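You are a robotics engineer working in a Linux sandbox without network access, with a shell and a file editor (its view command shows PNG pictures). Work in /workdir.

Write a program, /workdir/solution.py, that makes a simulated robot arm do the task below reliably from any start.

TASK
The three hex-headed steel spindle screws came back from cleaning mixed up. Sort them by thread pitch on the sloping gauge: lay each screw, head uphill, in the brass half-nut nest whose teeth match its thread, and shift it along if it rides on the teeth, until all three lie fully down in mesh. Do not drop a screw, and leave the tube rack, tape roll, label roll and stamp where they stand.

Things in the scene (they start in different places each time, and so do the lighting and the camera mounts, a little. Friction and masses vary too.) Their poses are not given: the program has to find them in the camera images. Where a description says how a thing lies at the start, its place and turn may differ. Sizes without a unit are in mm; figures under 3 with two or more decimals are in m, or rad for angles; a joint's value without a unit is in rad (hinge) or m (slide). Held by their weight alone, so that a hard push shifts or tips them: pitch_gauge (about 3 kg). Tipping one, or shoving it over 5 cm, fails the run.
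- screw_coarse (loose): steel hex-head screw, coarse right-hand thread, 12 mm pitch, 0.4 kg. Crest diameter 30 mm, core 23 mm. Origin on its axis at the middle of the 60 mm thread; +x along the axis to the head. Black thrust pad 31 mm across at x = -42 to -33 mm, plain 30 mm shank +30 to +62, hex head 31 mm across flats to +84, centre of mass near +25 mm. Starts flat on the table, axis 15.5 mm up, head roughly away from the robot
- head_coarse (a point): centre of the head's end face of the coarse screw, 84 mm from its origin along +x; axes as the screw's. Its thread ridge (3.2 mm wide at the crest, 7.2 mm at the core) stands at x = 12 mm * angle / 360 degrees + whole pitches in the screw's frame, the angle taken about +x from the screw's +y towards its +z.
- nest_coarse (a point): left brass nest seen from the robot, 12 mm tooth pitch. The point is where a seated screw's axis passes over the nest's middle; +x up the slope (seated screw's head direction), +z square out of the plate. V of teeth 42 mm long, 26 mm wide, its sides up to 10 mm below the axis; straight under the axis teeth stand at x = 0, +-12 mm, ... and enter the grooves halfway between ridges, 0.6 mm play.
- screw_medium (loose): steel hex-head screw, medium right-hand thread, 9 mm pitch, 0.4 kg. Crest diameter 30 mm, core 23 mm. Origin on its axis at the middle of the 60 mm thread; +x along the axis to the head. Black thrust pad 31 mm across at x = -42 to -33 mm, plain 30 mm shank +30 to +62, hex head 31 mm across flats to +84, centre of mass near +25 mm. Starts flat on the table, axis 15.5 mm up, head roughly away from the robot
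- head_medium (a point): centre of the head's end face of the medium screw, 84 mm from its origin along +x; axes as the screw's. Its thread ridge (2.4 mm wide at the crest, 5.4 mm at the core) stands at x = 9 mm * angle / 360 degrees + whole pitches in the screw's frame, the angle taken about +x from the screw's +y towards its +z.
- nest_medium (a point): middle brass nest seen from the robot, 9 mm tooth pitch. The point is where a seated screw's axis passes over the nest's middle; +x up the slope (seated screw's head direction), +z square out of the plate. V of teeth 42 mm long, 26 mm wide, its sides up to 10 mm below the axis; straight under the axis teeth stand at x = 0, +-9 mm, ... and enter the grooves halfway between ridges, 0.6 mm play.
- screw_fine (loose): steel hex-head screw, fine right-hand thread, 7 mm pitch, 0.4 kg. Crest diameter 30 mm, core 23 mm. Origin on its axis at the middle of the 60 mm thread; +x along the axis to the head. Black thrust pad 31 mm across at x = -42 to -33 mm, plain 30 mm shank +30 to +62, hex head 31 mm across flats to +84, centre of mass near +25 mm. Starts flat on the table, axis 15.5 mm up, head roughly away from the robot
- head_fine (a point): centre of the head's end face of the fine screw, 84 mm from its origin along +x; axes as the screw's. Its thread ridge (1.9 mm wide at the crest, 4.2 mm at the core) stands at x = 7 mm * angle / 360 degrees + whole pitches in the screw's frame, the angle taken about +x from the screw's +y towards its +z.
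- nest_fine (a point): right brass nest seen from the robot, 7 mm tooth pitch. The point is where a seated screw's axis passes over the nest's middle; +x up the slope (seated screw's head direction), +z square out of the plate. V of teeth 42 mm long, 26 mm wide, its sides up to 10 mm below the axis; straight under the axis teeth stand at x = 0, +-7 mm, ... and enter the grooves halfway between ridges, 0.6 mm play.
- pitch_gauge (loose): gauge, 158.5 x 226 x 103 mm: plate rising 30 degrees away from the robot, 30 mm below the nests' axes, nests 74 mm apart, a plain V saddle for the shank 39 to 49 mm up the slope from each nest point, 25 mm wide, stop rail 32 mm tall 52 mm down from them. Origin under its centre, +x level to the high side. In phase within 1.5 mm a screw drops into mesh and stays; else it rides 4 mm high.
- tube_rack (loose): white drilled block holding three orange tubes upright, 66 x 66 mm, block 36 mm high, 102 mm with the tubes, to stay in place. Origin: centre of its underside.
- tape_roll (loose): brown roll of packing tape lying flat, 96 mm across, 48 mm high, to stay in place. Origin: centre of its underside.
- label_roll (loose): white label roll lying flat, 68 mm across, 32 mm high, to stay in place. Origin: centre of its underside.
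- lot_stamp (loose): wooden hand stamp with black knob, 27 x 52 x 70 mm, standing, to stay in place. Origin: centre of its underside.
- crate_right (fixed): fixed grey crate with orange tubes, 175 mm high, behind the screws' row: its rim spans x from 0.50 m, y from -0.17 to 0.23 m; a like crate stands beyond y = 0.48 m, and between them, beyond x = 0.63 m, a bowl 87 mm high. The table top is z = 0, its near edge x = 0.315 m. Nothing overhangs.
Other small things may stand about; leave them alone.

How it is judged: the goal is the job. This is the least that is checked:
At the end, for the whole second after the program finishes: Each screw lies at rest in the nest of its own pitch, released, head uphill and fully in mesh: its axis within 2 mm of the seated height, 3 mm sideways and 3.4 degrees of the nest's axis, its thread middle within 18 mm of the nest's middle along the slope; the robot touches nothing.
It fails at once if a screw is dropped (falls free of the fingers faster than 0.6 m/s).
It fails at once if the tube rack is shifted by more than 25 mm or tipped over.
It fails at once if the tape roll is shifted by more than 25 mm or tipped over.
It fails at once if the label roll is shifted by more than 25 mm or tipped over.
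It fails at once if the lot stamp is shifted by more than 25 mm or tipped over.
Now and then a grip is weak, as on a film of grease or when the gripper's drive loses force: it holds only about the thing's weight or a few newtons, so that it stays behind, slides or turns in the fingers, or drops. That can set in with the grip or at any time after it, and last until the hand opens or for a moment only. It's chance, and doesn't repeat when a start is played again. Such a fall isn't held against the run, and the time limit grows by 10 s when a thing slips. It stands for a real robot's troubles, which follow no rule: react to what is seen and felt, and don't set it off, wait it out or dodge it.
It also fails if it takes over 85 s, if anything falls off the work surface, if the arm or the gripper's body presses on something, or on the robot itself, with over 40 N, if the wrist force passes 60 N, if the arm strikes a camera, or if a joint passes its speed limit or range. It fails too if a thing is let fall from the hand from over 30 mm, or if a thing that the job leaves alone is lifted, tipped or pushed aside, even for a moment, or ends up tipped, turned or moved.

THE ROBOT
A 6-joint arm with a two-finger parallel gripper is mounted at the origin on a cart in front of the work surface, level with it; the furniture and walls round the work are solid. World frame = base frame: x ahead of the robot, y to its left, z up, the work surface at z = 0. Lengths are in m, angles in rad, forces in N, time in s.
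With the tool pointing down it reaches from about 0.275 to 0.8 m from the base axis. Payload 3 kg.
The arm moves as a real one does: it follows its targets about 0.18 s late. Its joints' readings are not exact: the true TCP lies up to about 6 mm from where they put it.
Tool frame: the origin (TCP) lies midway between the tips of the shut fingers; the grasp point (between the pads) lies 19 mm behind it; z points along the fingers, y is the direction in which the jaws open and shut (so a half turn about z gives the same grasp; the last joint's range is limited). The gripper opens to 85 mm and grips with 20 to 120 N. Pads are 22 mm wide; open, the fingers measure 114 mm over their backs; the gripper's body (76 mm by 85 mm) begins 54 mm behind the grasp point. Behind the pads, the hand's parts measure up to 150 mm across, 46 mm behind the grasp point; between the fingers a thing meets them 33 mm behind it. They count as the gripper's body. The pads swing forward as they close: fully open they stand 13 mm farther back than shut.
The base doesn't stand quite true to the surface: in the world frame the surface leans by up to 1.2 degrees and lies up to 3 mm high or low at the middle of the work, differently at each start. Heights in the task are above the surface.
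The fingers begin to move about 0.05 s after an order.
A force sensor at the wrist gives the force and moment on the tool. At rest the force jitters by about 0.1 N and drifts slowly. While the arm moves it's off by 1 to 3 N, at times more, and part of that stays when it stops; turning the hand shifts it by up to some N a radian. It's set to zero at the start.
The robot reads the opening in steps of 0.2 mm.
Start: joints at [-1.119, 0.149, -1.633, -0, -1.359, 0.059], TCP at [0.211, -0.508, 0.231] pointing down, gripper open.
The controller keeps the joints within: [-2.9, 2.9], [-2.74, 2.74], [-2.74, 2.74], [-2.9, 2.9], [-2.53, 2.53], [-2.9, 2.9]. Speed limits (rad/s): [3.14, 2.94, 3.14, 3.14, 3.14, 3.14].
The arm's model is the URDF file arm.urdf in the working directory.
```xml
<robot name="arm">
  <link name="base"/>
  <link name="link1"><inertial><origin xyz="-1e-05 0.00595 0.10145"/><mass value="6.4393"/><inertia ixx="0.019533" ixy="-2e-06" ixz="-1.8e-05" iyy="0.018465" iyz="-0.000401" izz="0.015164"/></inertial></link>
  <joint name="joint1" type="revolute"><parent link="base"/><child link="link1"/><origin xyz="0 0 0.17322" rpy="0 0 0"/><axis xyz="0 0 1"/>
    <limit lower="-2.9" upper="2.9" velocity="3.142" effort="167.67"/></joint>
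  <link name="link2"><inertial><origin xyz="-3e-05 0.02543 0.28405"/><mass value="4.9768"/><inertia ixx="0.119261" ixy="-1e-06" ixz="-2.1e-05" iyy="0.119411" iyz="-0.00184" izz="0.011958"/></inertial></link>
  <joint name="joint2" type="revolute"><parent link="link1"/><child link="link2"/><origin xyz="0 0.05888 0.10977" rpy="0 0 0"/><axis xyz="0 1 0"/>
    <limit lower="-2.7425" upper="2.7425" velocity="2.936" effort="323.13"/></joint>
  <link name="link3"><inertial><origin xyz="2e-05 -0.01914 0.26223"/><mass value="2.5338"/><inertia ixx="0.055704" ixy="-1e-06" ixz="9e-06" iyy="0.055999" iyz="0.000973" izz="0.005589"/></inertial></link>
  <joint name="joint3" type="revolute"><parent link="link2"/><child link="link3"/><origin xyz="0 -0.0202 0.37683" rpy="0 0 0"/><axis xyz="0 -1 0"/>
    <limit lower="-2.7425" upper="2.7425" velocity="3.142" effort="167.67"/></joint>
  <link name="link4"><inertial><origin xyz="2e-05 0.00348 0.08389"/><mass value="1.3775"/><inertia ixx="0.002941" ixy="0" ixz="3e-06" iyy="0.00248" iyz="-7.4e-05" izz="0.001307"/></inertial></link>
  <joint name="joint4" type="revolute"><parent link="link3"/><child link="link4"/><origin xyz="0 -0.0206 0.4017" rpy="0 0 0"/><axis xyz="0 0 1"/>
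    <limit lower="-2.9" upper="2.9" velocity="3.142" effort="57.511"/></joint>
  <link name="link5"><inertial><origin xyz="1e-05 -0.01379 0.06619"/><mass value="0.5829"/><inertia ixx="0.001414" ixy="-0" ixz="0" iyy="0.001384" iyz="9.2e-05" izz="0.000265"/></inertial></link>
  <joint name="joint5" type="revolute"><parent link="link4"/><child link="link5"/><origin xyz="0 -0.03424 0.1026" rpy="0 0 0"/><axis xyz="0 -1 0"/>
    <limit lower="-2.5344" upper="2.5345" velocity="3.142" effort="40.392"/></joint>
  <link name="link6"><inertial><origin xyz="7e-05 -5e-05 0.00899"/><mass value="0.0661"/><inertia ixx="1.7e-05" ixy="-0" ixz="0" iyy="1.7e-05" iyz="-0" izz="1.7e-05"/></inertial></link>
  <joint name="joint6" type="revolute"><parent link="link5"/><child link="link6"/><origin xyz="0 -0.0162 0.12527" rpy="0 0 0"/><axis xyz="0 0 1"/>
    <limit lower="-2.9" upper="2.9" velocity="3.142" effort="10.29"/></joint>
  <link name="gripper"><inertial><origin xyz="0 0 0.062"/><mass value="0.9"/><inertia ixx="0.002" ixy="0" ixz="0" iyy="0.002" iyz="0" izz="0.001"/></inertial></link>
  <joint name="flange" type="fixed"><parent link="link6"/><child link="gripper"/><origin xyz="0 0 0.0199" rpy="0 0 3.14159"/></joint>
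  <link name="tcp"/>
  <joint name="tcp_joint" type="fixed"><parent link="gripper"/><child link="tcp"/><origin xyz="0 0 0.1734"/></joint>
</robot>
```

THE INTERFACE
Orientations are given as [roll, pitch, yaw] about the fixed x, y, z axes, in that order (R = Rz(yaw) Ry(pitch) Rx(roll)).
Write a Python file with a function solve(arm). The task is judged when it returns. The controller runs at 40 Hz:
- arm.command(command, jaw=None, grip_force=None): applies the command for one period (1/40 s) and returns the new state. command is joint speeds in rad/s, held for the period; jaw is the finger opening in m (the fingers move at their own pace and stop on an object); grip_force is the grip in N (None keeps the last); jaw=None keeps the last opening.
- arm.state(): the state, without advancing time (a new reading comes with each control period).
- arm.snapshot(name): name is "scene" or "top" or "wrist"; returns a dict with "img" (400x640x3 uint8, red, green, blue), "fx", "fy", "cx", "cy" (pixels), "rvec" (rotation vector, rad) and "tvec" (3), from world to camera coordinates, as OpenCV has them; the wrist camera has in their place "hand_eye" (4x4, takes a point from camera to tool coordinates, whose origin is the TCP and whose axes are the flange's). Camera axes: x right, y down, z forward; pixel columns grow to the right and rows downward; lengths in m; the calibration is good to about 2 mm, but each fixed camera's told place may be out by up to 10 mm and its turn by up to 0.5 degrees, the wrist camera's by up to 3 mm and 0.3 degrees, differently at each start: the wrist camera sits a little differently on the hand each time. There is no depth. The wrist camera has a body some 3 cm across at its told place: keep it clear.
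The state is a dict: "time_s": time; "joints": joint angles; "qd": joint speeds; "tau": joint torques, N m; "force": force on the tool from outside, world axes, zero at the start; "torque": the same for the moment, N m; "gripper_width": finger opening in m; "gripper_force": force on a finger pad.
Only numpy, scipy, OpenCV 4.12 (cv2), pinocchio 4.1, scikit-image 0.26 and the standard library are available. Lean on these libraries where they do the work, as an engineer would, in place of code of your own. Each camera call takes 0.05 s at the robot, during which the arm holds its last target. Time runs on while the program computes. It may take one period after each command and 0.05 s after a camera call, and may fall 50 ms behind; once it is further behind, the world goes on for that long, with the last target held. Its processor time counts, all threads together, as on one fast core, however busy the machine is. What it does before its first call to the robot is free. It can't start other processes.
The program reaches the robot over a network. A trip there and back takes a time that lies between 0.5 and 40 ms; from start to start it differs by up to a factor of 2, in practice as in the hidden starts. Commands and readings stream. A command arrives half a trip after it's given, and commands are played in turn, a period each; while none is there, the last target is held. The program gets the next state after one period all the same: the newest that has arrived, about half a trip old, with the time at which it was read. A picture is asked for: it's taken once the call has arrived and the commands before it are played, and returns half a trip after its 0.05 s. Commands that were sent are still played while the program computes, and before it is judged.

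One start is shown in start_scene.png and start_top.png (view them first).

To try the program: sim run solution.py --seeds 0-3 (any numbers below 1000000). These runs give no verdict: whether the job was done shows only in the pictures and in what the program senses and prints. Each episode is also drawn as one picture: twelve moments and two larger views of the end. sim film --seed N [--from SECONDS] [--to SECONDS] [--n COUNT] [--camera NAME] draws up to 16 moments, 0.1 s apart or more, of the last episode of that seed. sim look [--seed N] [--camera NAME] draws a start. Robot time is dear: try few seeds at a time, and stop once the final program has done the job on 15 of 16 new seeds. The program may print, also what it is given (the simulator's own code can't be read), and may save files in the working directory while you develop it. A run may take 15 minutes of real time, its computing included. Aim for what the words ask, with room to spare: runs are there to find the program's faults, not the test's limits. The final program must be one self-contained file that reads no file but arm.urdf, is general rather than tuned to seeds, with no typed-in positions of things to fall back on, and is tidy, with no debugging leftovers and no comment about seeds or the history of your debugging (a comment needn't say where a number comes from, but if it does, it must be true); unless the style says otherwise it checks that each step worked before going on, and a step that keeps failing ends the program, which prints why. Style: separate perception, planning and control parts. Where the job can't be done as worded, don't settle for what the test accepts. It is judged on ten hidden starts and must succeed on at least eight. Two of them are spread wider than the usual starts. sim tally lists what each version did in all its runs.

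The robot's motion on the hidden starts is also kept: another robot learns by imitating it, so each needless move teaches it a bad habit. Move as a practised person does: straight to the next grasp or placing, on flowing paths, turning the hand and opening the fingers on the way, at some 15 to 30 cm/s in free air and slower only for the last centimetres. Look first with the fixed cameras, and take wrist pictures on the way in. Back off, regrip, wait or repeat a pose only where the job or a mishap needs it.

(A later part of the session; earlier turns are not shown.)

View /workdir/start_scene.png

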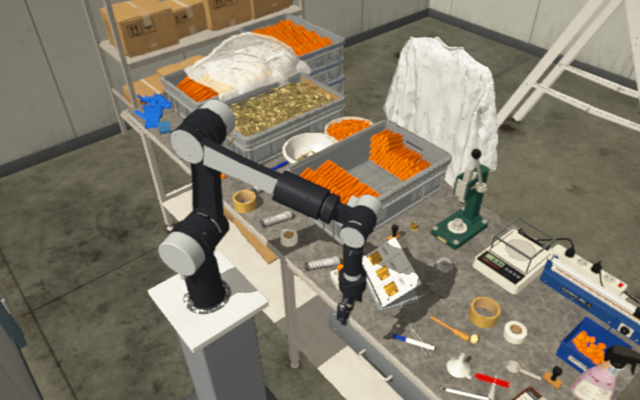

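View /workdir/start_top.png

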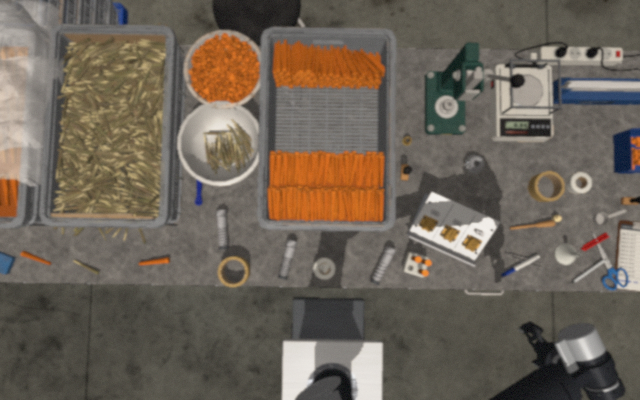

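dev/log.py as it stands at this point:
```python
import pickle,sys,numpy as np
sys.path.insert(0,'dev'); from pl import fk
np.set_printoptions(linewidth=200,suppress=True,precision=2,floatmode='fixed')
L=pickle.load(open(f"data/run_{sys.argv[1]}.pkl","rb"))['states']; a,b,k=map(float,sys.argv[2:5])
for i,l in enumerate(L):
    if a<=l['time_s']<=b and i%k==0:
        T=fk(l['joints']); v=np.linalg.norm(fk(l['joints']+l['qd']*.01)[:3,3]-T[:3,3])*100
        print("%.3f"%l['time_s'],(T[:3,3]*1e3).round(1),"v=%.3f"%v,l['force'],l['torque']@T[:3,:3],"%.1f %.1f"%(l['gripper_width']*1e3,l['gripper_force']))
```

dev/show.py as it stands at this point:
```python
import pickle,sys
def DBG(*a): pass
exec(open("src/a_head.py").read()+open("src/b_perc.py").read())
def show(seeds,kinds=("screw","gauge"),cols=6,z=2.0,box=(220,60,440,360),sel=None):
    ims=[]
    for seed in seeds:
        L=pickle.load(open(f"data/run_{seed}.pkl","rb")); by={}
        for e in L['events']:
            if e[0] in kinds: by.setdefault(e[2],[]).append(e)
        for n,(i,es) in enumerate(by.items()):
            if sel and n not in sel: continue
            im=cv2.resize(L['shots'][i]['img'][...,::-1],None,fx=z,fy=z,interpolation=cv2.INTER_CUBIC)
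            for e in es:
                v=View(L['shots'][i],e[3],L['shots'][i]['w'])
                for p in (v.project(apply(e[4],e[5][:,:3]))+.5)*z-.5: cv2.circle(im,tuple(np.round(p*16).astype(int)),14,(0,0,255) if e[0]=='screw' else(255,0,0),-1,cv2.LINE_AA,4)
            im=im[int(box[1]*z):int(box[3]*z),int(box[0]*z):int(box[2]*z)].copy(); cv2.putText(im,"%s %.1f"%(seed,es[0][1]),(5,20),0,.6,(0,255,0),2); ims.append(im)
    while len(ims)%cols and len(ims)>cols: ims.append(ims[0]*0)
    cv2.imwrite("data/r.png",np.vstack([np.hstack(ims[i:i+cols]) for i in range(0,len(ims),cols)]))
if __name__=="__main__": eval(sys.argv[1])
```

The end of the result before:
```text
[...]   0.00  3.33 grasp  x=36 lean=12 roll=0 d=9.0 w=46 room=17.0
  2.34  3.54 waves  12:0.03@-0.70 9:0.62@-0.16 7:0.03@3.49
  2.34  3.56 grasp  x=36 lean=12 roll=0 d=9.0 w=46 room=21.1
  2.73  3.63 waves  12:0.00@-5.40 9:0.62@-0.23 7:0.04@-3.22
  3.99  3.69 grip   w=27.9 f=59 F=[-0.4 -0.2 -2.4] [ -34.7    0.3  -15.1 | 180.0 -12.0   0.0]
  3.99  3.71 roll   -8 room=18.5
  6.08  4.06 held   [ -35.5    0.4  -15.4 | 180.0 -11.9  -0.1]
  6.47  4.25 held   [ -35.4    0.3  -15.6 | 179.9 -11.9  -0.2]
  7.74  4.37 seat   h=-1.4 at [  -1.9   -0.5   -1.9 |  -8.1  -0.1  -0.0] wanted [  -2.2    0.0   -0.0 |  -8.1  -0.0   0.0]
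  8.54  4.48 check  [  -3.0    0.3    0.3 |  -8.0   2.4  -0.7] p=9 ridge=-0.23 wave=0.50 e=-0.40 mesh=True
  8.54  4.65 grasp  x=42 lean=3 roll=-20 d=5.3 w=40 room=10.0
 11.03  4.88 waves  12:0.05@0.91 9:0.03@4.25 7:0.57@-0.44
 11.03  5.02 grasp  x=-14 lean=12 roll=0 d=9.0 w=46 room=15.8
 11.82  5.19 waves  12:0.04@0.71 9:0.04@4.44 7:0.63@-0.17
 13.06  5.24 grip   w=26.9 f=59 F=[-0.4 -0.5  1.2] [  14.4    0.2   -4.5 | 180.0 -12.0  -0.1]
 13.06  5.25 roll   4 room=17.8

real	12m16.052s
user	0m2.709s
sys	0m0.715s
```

View /workdir/pics/film_17_5.png

```bash
cd /workdir; grep -E "screw|route|lower" data/run_5.txt | head -60; python dev/log.py 5 3.4 5.6 2; echo; python dev/log.py 5 29.0 32 2;  python dev/show.py "show([5],z=1.7,box=(230,70,450,350),cols=6)"
```

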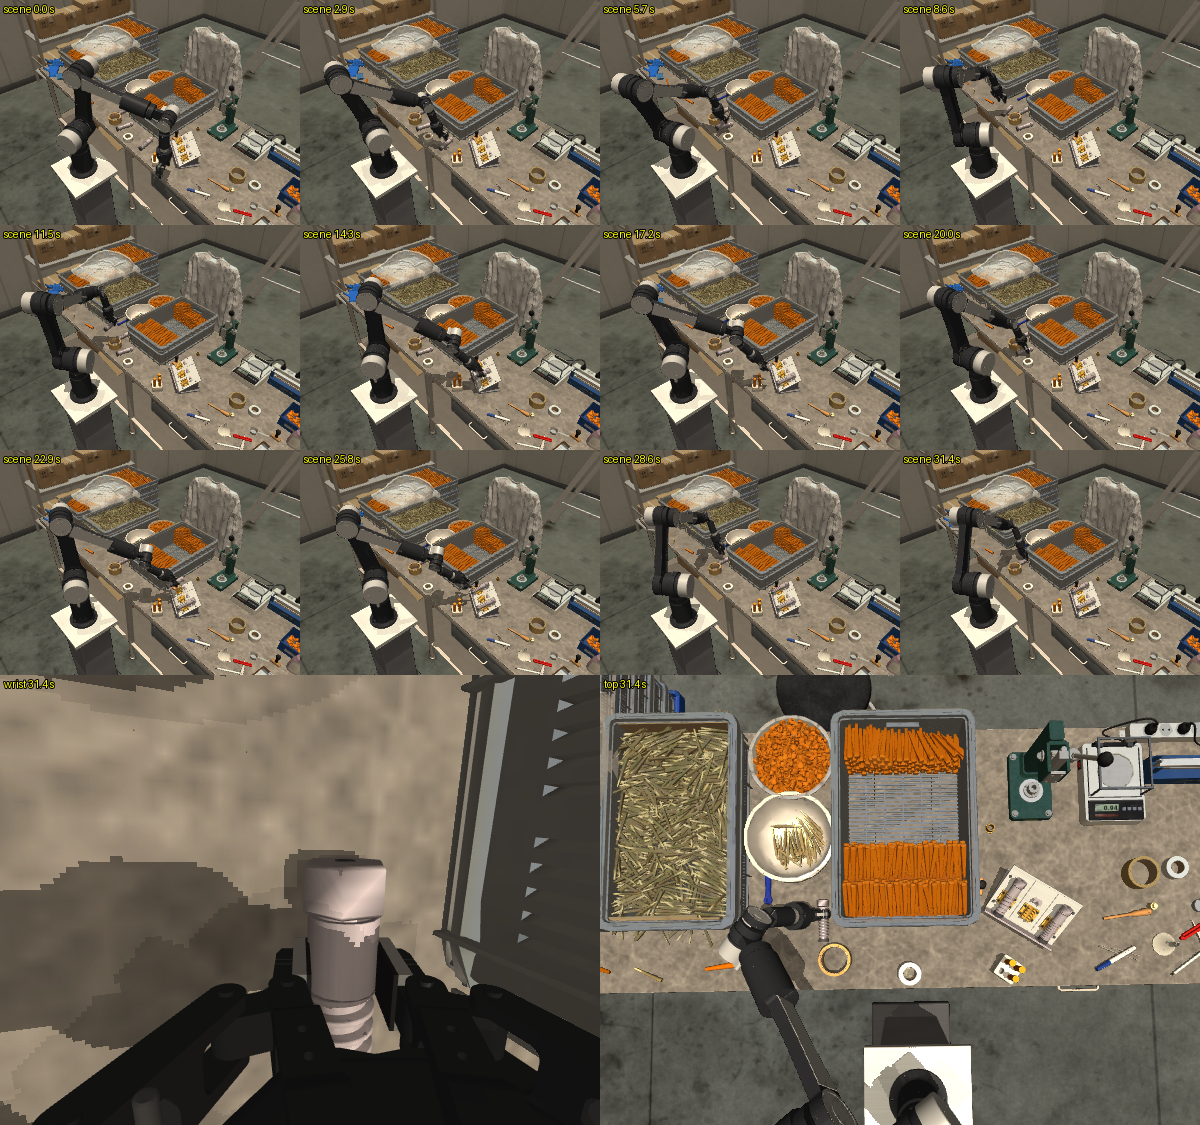

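```text
  0.00  3.39 route  1 0.034
  2.42  3.63 screw  [ 402.2 -107.9    3.1 |   0.0   0.1  10.4] n=71 m=0.97
  2.89  3.73 screw  [ 400.8 -109.3    4.5 |   0.0   0.1  10.5] n=77 m=0.99
  4.13  3.90 route  13 0.002
  4.53  4.07 route  2 0.002
  7.38  4.22 lower  8.075 [-0.43820955 -0.42476618  0.94761641] 15.775
  7.53  4.25 route  1 0.048
  8.76  4.45 screw  [ 410.0  360.8   12.4 |   0.0   0.1  21.0] n=77 m=0.97
  9.09  4.53 screw  [ 409.7  361.2   13.6 |  -0.0   0.2  20.9] n=77 m=0.95
 10.32  4.82 route  15 0.000
 14.15  5.16 screw  [ 456.2 -358.3  120.7 |   3.8 -29.9 -31.5] n=55 m=0.89
 14.56  5.30 screw  [ 478.8 -379.9   90.0 |   4.6 -29.5 -32.6] n=56 m=0.93
 15.85  5.40 lower  -1.176 [-0.26390088 -0.81694488  0.68000837] 10.641
 16.65  5.54 screw  [ 487.4 -384.7   67.5 |   5.2 -27.1 -32.7] n=93 m=0.98
 16.65  5.63 route  1 0.024
 18.74  5.78 screw  [ 399.6  136.2    6.9 |   0.0   0.1 -13.0] n=72 m=1.00
 19.08  5.88 screw  [ 398.9  134.3    9.1 |   0.0   0.2 -12.7] n=77 m=1.00
 20.32  6.00 route  3 0.001
 22.82  6.26 screw  [ 526.1 -242.9  127.4 |   5.1 -28.5 -32.6] n=56 m=0.89
 23.31  6.35 screw  [ 555.8 -251.9   89.8 |   5.2 -28.8 -32.4] n=56 m=0.86
 24.74  6.49 lower  -2.847 [ 0.39469567 -0.24882628  0.71230253] 13.303
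 25.54  6.61 screw  [ 565.3 -258.3   70.6 |   4.9 -25.7 -32.6] n=92 m=0.84
 25.54  6.75 route  1 0.002
 28.02  6.97 screw  [ 503.9  275.8   13.2 |   0.0   0.2   1.2] n=64 m=0.97
 28.43  7.17 screw  [ 503.7  274.9   13.9 |   0.0   0.3   1.3] n=74 m=0.99
 29.64  7.47 route  21 -0.023
 29.64  7.49 route  1 0.018
3.433 [ 424.00 -104.80   17.70] v=0.083 [-2.14 -2.04 -0.64] [-0.05 -0.32 -0.11] 46.0 0.0
3.483 [ 426.30 -104.60   14.40] v=0.082 [-2.19 -1.85 -0.48] [-0.05 -0.29 -0.10] 46.0 0.0
3.533 [ 428.90 -104.30   11.20] v=0.080 [-1.80 -1.71 -0.63] [-0.02 -0.32 -0.11] 46.0 0.0
3.583 [ 431.30 -104.10    8.20] v=0.073 [-1.38 -2.05 -0.51] [-0.07 -0.29 -0.10] 46.0 0.0
3.633 [ 433.20 -103.80    5.40] v=0.064 [-1.89 -1.54 -0.97] [-0.04 -0.31 -0.11] 46.0 0.0
3.683 [ 434.60 -103.60    2.90] v=0.054 [-1.24 -1.45 -0.42] [-0.04 -0.29 -0.09] 46.0 0.0
3.733 [ 435.80 -103.40    0.70] v=0.045 [-1.37 -1.58 -1.28] [-0.05 -0.31 -0.10] 46.0 0.0
3.783 [ 436.90 -103.20   -1.00] v=0.035 [-1.53 -2.14 -0.73] [-0.06 -0.31 -0.12] 46.0 0.0
3.833 [ 437.60 -103.10   -2.30] v=0.024 [-1.33 -2.15 -0.85] [-0.06 -0.30 -0.12] 46.0 0.0
3.883 [ 438.10 -103.00   -3.00] v=0.013 [-1.64 -1.73 -0.33] [-0.02 -0.33 -0.10] 46.0 0.0
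3.933 [ 438.40 -102.90   -3.40] v=0.007 [-1.65 -1.91 -0.45] [-0.03 -0.31 -0.10] 44.6 0.0
3.983 [ 438.60 -102.70   -3.50] v=0.012 [-5.97  8.69 11.04] [ 2.23 -0.21 -0.01] 37.8 5.6
4.033 [ 438.90 -101.90   -3.40] v=0.015 [-11.85  17.94  21.62] [ 3.87 -0.34  0.05] 30.4 11.7
4.083 [ 439.20 -101.60   -3.20] v=0.003 [-21.15  10.64  30.58] [ 2.96 -1.92 -0.13] 28.3 59.0
4.133 [ 439.20 -101.60   -3.20] v=0.000 [-21.41  10.65  30.71] [ 2.98 -1.93 -0.14] 28.3 59.0
4.183 [ 439.20 -101.60   -3.20] v=0.001 [-21.22  10.66  30.84] [ 2.99 -1.91 -0.13] 28.3 59.0
4.233 [ 439.20 -101.60   -3.20] v=0.000 [-21.45  10.58  30.85] [ 2.99 -1.91 -0.13] 28.3 59.0
4.283 [ 439.20 -101.60   -3.20] v=0.000 [-21.19  10.65  30.87] [ 2.99 -1.92 -0.14] 28.3 59.0
4.333 [ 439.10 -101.60   -3.00] v=0.013 [-13.09   9.69  14.15] [ 2.68 -1.39 -0.12] 28.1 59.8
4.383 [ 439.60 -101.70   -1.30] v=0.059 [-1.20 -1.34 -4.95] [ 0.08 -0.48 -0.09] 28.1 59.3
4.433 [ 440.50 -101.80    1.60] v=0.040 [-0.61 -1.35 -2.26] [ 0.01 -0.34 -0.08] 28.1 59.4
4.483 [ 440.60 -101.80    1.80] v=0.002 [-3.26 -1.22 -5.13] [ 0.09 -0.65 -0.06] 28.1 59.4
4.533 [ 440.30 -101.80    1.30] v=0.019 [-2.41 -1.46 -4.58] [ 0.06 -0.52 -0.10] 28.1 59.4
4.583 [ 439.60 -101.60    0.20] v=0.027 [-1.56 -1.79 -4.40] [ 0.02 -0.48 -0.09] 28.1 59.4
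4.633 [ 439.20 -101.60   -0.90] v=0.016 [-1.32 -1.67 -4.74] [ 0.02 -0.47 -0.09] 28.1 59.4
4.683 [ 439.30 -101.60   -1.40] v=0.004 [-1.35 -1.90 -4.93] [-0.01 -0.46 -0.09] 28.1 59.4
4.733 [ 439.50 -101.00   -1.40] v=0.024 [-1.85 -1.83 -4.68] [-0.04 -0.50 -0.09] 28.1 59.4
4.783 [439.90 -99.20  -0.80] v=0.054 [-1.55 -2.64 -5.38] [-0.07 -0.46 -0.10] 28.1 59.4
4.833 [439.40 -96.00   0.90] v=0.097 [-0.78 -2.29 -5.73] [-0.08 -0.39 -0.09] 28.1 59.3
4.883 [436.90 -91.40   3.90] v=0.142 [-2.19 -1.61 -5.67] [-0.05 -0.49 -0.10] 28.1 59.4
4.933 [433.90 -85.30   8.20] v=0.178 [-2.09 -2.08 -5.15] [-0.06 -0.50 -0.10] 28.1 59.4
4.983 [431.20 -77.60  13.70] v=0.214 [-1.97 -2.50 -5.04] [-0.09 -0.47 -0.10] 28.1 59.4
5.033 [428.40 -68.50  20.00] v=0.242 [-1.33 -1.61 -4.77] [-0.04 -0.47 -0.09] 28.1 59.4
5.083 [425.50 -58.20  26.70] v=0.261 [-1.51 -0.97 -4.41] [-0.04 -0.47 -0.09] 28.1 59.4
5.133 [422.60 -47.10  33.50] v=0.271 [-0.84 -2.07 -3.77] [-0.03 -0.47 -0.10] 28.1 59.4
5.183 [419.80 -35.30  39.90] v=0.276 [-1.17 -2.35 -3.63] [-0.02 -0.47 -0.09] 28.1 59.4
5.233 [417.10 -23.10  45.90] v=0.278 [-1.40 -2.05 -4.20] [-0.04 -0.46 -0.11] 28.1 59.4
5.283 [414.60 -10.60  51.50] v=0.279 [-1.36 -2.13 -4.23] [-0.04 -0.45 -0.10] 28.1 59.4
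5.333 [412.30   2.30  56.50] v=0.280 [-1.27 -1.59 -4.76] [-0.04 -0.46 -0.10] 28.1 59.4
5.383 [410.20  15.30  61.00] v=0.280 [-1.40 -1.33 -5.09] [-0.03 -0.44 -0.09] 28.1 59.4
5.433 [408.30  28.60  65.00] v=0.280 [-1.59 -2.38 -4.73] [-0.06 -0.46 -0.11] 28.1 59.4
5.483 [406.50  42.00  68.30] v=0.276 [-0.96 -1.91 -4.17] [-0.05 -0.40 -0.11] 28.1 59.4
5.533 [404.00  55.40  70.30] v=0.272 [-0.70 -1.73 -4.65] [-0.04 -0.40 -0.10] 28.1 59.4
5.583 [400.80  68.50  70.90] v=0.268 [-1.02 -1.83 -5.24] [-0.05 -0.51 -0.11] 28.1 59.4

29.017 [534.70 281.30  28.50] v=0.081 [-0.86 -0.52 -0.54] [ 0.18 -0.08 -0.04] 40.0 0.0
29.067 [535.70 280.00  25.10] v=0.074 [-0.44 -1.32 -1.25] [ 0.14 -0.06 -0.04] 40.0 0.0
29.117 [536.70 278.80  21.90] v=0.067 [-0.86 -0.52 -0.80] [ 0.19 -0.08 -0.05] 40.0 0.0
29.167 [537.50 277.80  19.00] v=0.059 [-1.25 -1.11 -0.03] [ 0.15 -0.08 -0.04] 40.0 0.0
29.217 [538.30 276.80  16.50] v=0.052 [-0.59 -0.55 -0.15] [ 0.19 -0.08 -0.04] 40.0 0.0
29.267 [538.90 276.00  14.40] v=0.043 [-0.90 -0.32 -0.27] [ 0.20 -0.09 -0.04] 40.0 0.0
29.317 [539.40 275.40  12.60] v=0.036 [-1.01 -0.52 -0.39] [ 0.18 -0.08 -0.05] 40.0 0.0
29.367 [539.80 274.90  11.20] v=0.026 [-1.46 -0.84 -0.32] [ 0.16 -0.11 -0.06] 40.0 0.0
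29.417 [540.10 274.50  10.20] v=0.016 [-1.01 -1.13 -0.59] [ 0.15 -0.09 -0.06] 40.0 0.0
29.467 [540.20 274.30   9.70] v=0.008 [-1.01 -0.69 -0.59] [ 0.17 -0.09 -0.05] 40.0 0.0
29.517 [540.30 274.20   9.50] v=0.003 [-1.03 -0.78 -0.42] [ 0.16 -0.09 -0.05] 35.4 0.0
29.567 [540.40 274.20   9.60] v=0.021 [-7.40 -0.56 14.91] [-0.66 -1.02  0.03] 28.3 42.9
29.617 [540.70 274.20   9.70] v=0.005 [-3.86  2.05 10.73] [-0.07 -0.47 -0.01] 27.7 61.1
29.667 [540.70 274.20   9.70] v=0.000 [-3.16  1.21 10.26] [-0.19 -0.33 -0.03] 27.7 61.0
29.717 [540.70 274.20   9.70] v=0.000 [-3.20  1.29 10.26] [-0.17 -0.36 -0.04] 27.7 61.0
29.767 [540.70 274.20   9.70] v=0.001 [-3.27  1.02  9.85] [-0.20 -0.34  0.00] 27.7 61.0
29.817 [540.70 274.20   9.70] v=0.003 [-4.42 -0.65 13.34] [-0.73 -0.57  0.11] 27.7 61.3
29.867 [540.80 274.00   9.60] v=0.008 [-6.10 -1.24 17.36] [-1.10 -0.78  0.14] 27.7 61.8
29.917 [541.10 274.60   9.80] v=0.031 [-1.41 -2.96  1.97] [-0.37 -0.09 -0.01] 27.7 60.1
29.967 [540.80 277.10  10.20] v=0.069 [-0.28 -0.97 -5.21] [ 0.38 -0.07 -0.03] 27.7 59.6
30.017 [540.20 280.50  12.30] v=0.091 [-1.61 -0.63 -4.07] [ 0.41 -0.13 -0.05] 27.7 59.6
30.067 [540.60 282.30  15.10] v=0.023 [ 1.15 -0.17  0.81] [ 0.25  0.20 -0.06] 27.7 59.7
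30.117 [540.50 280.30  14.60] v=0.080 [-0.10  0.44 -1.93] [ 0.37  0.02 -0.03] 27.7 59.7
```

View /workdir/data/r.png

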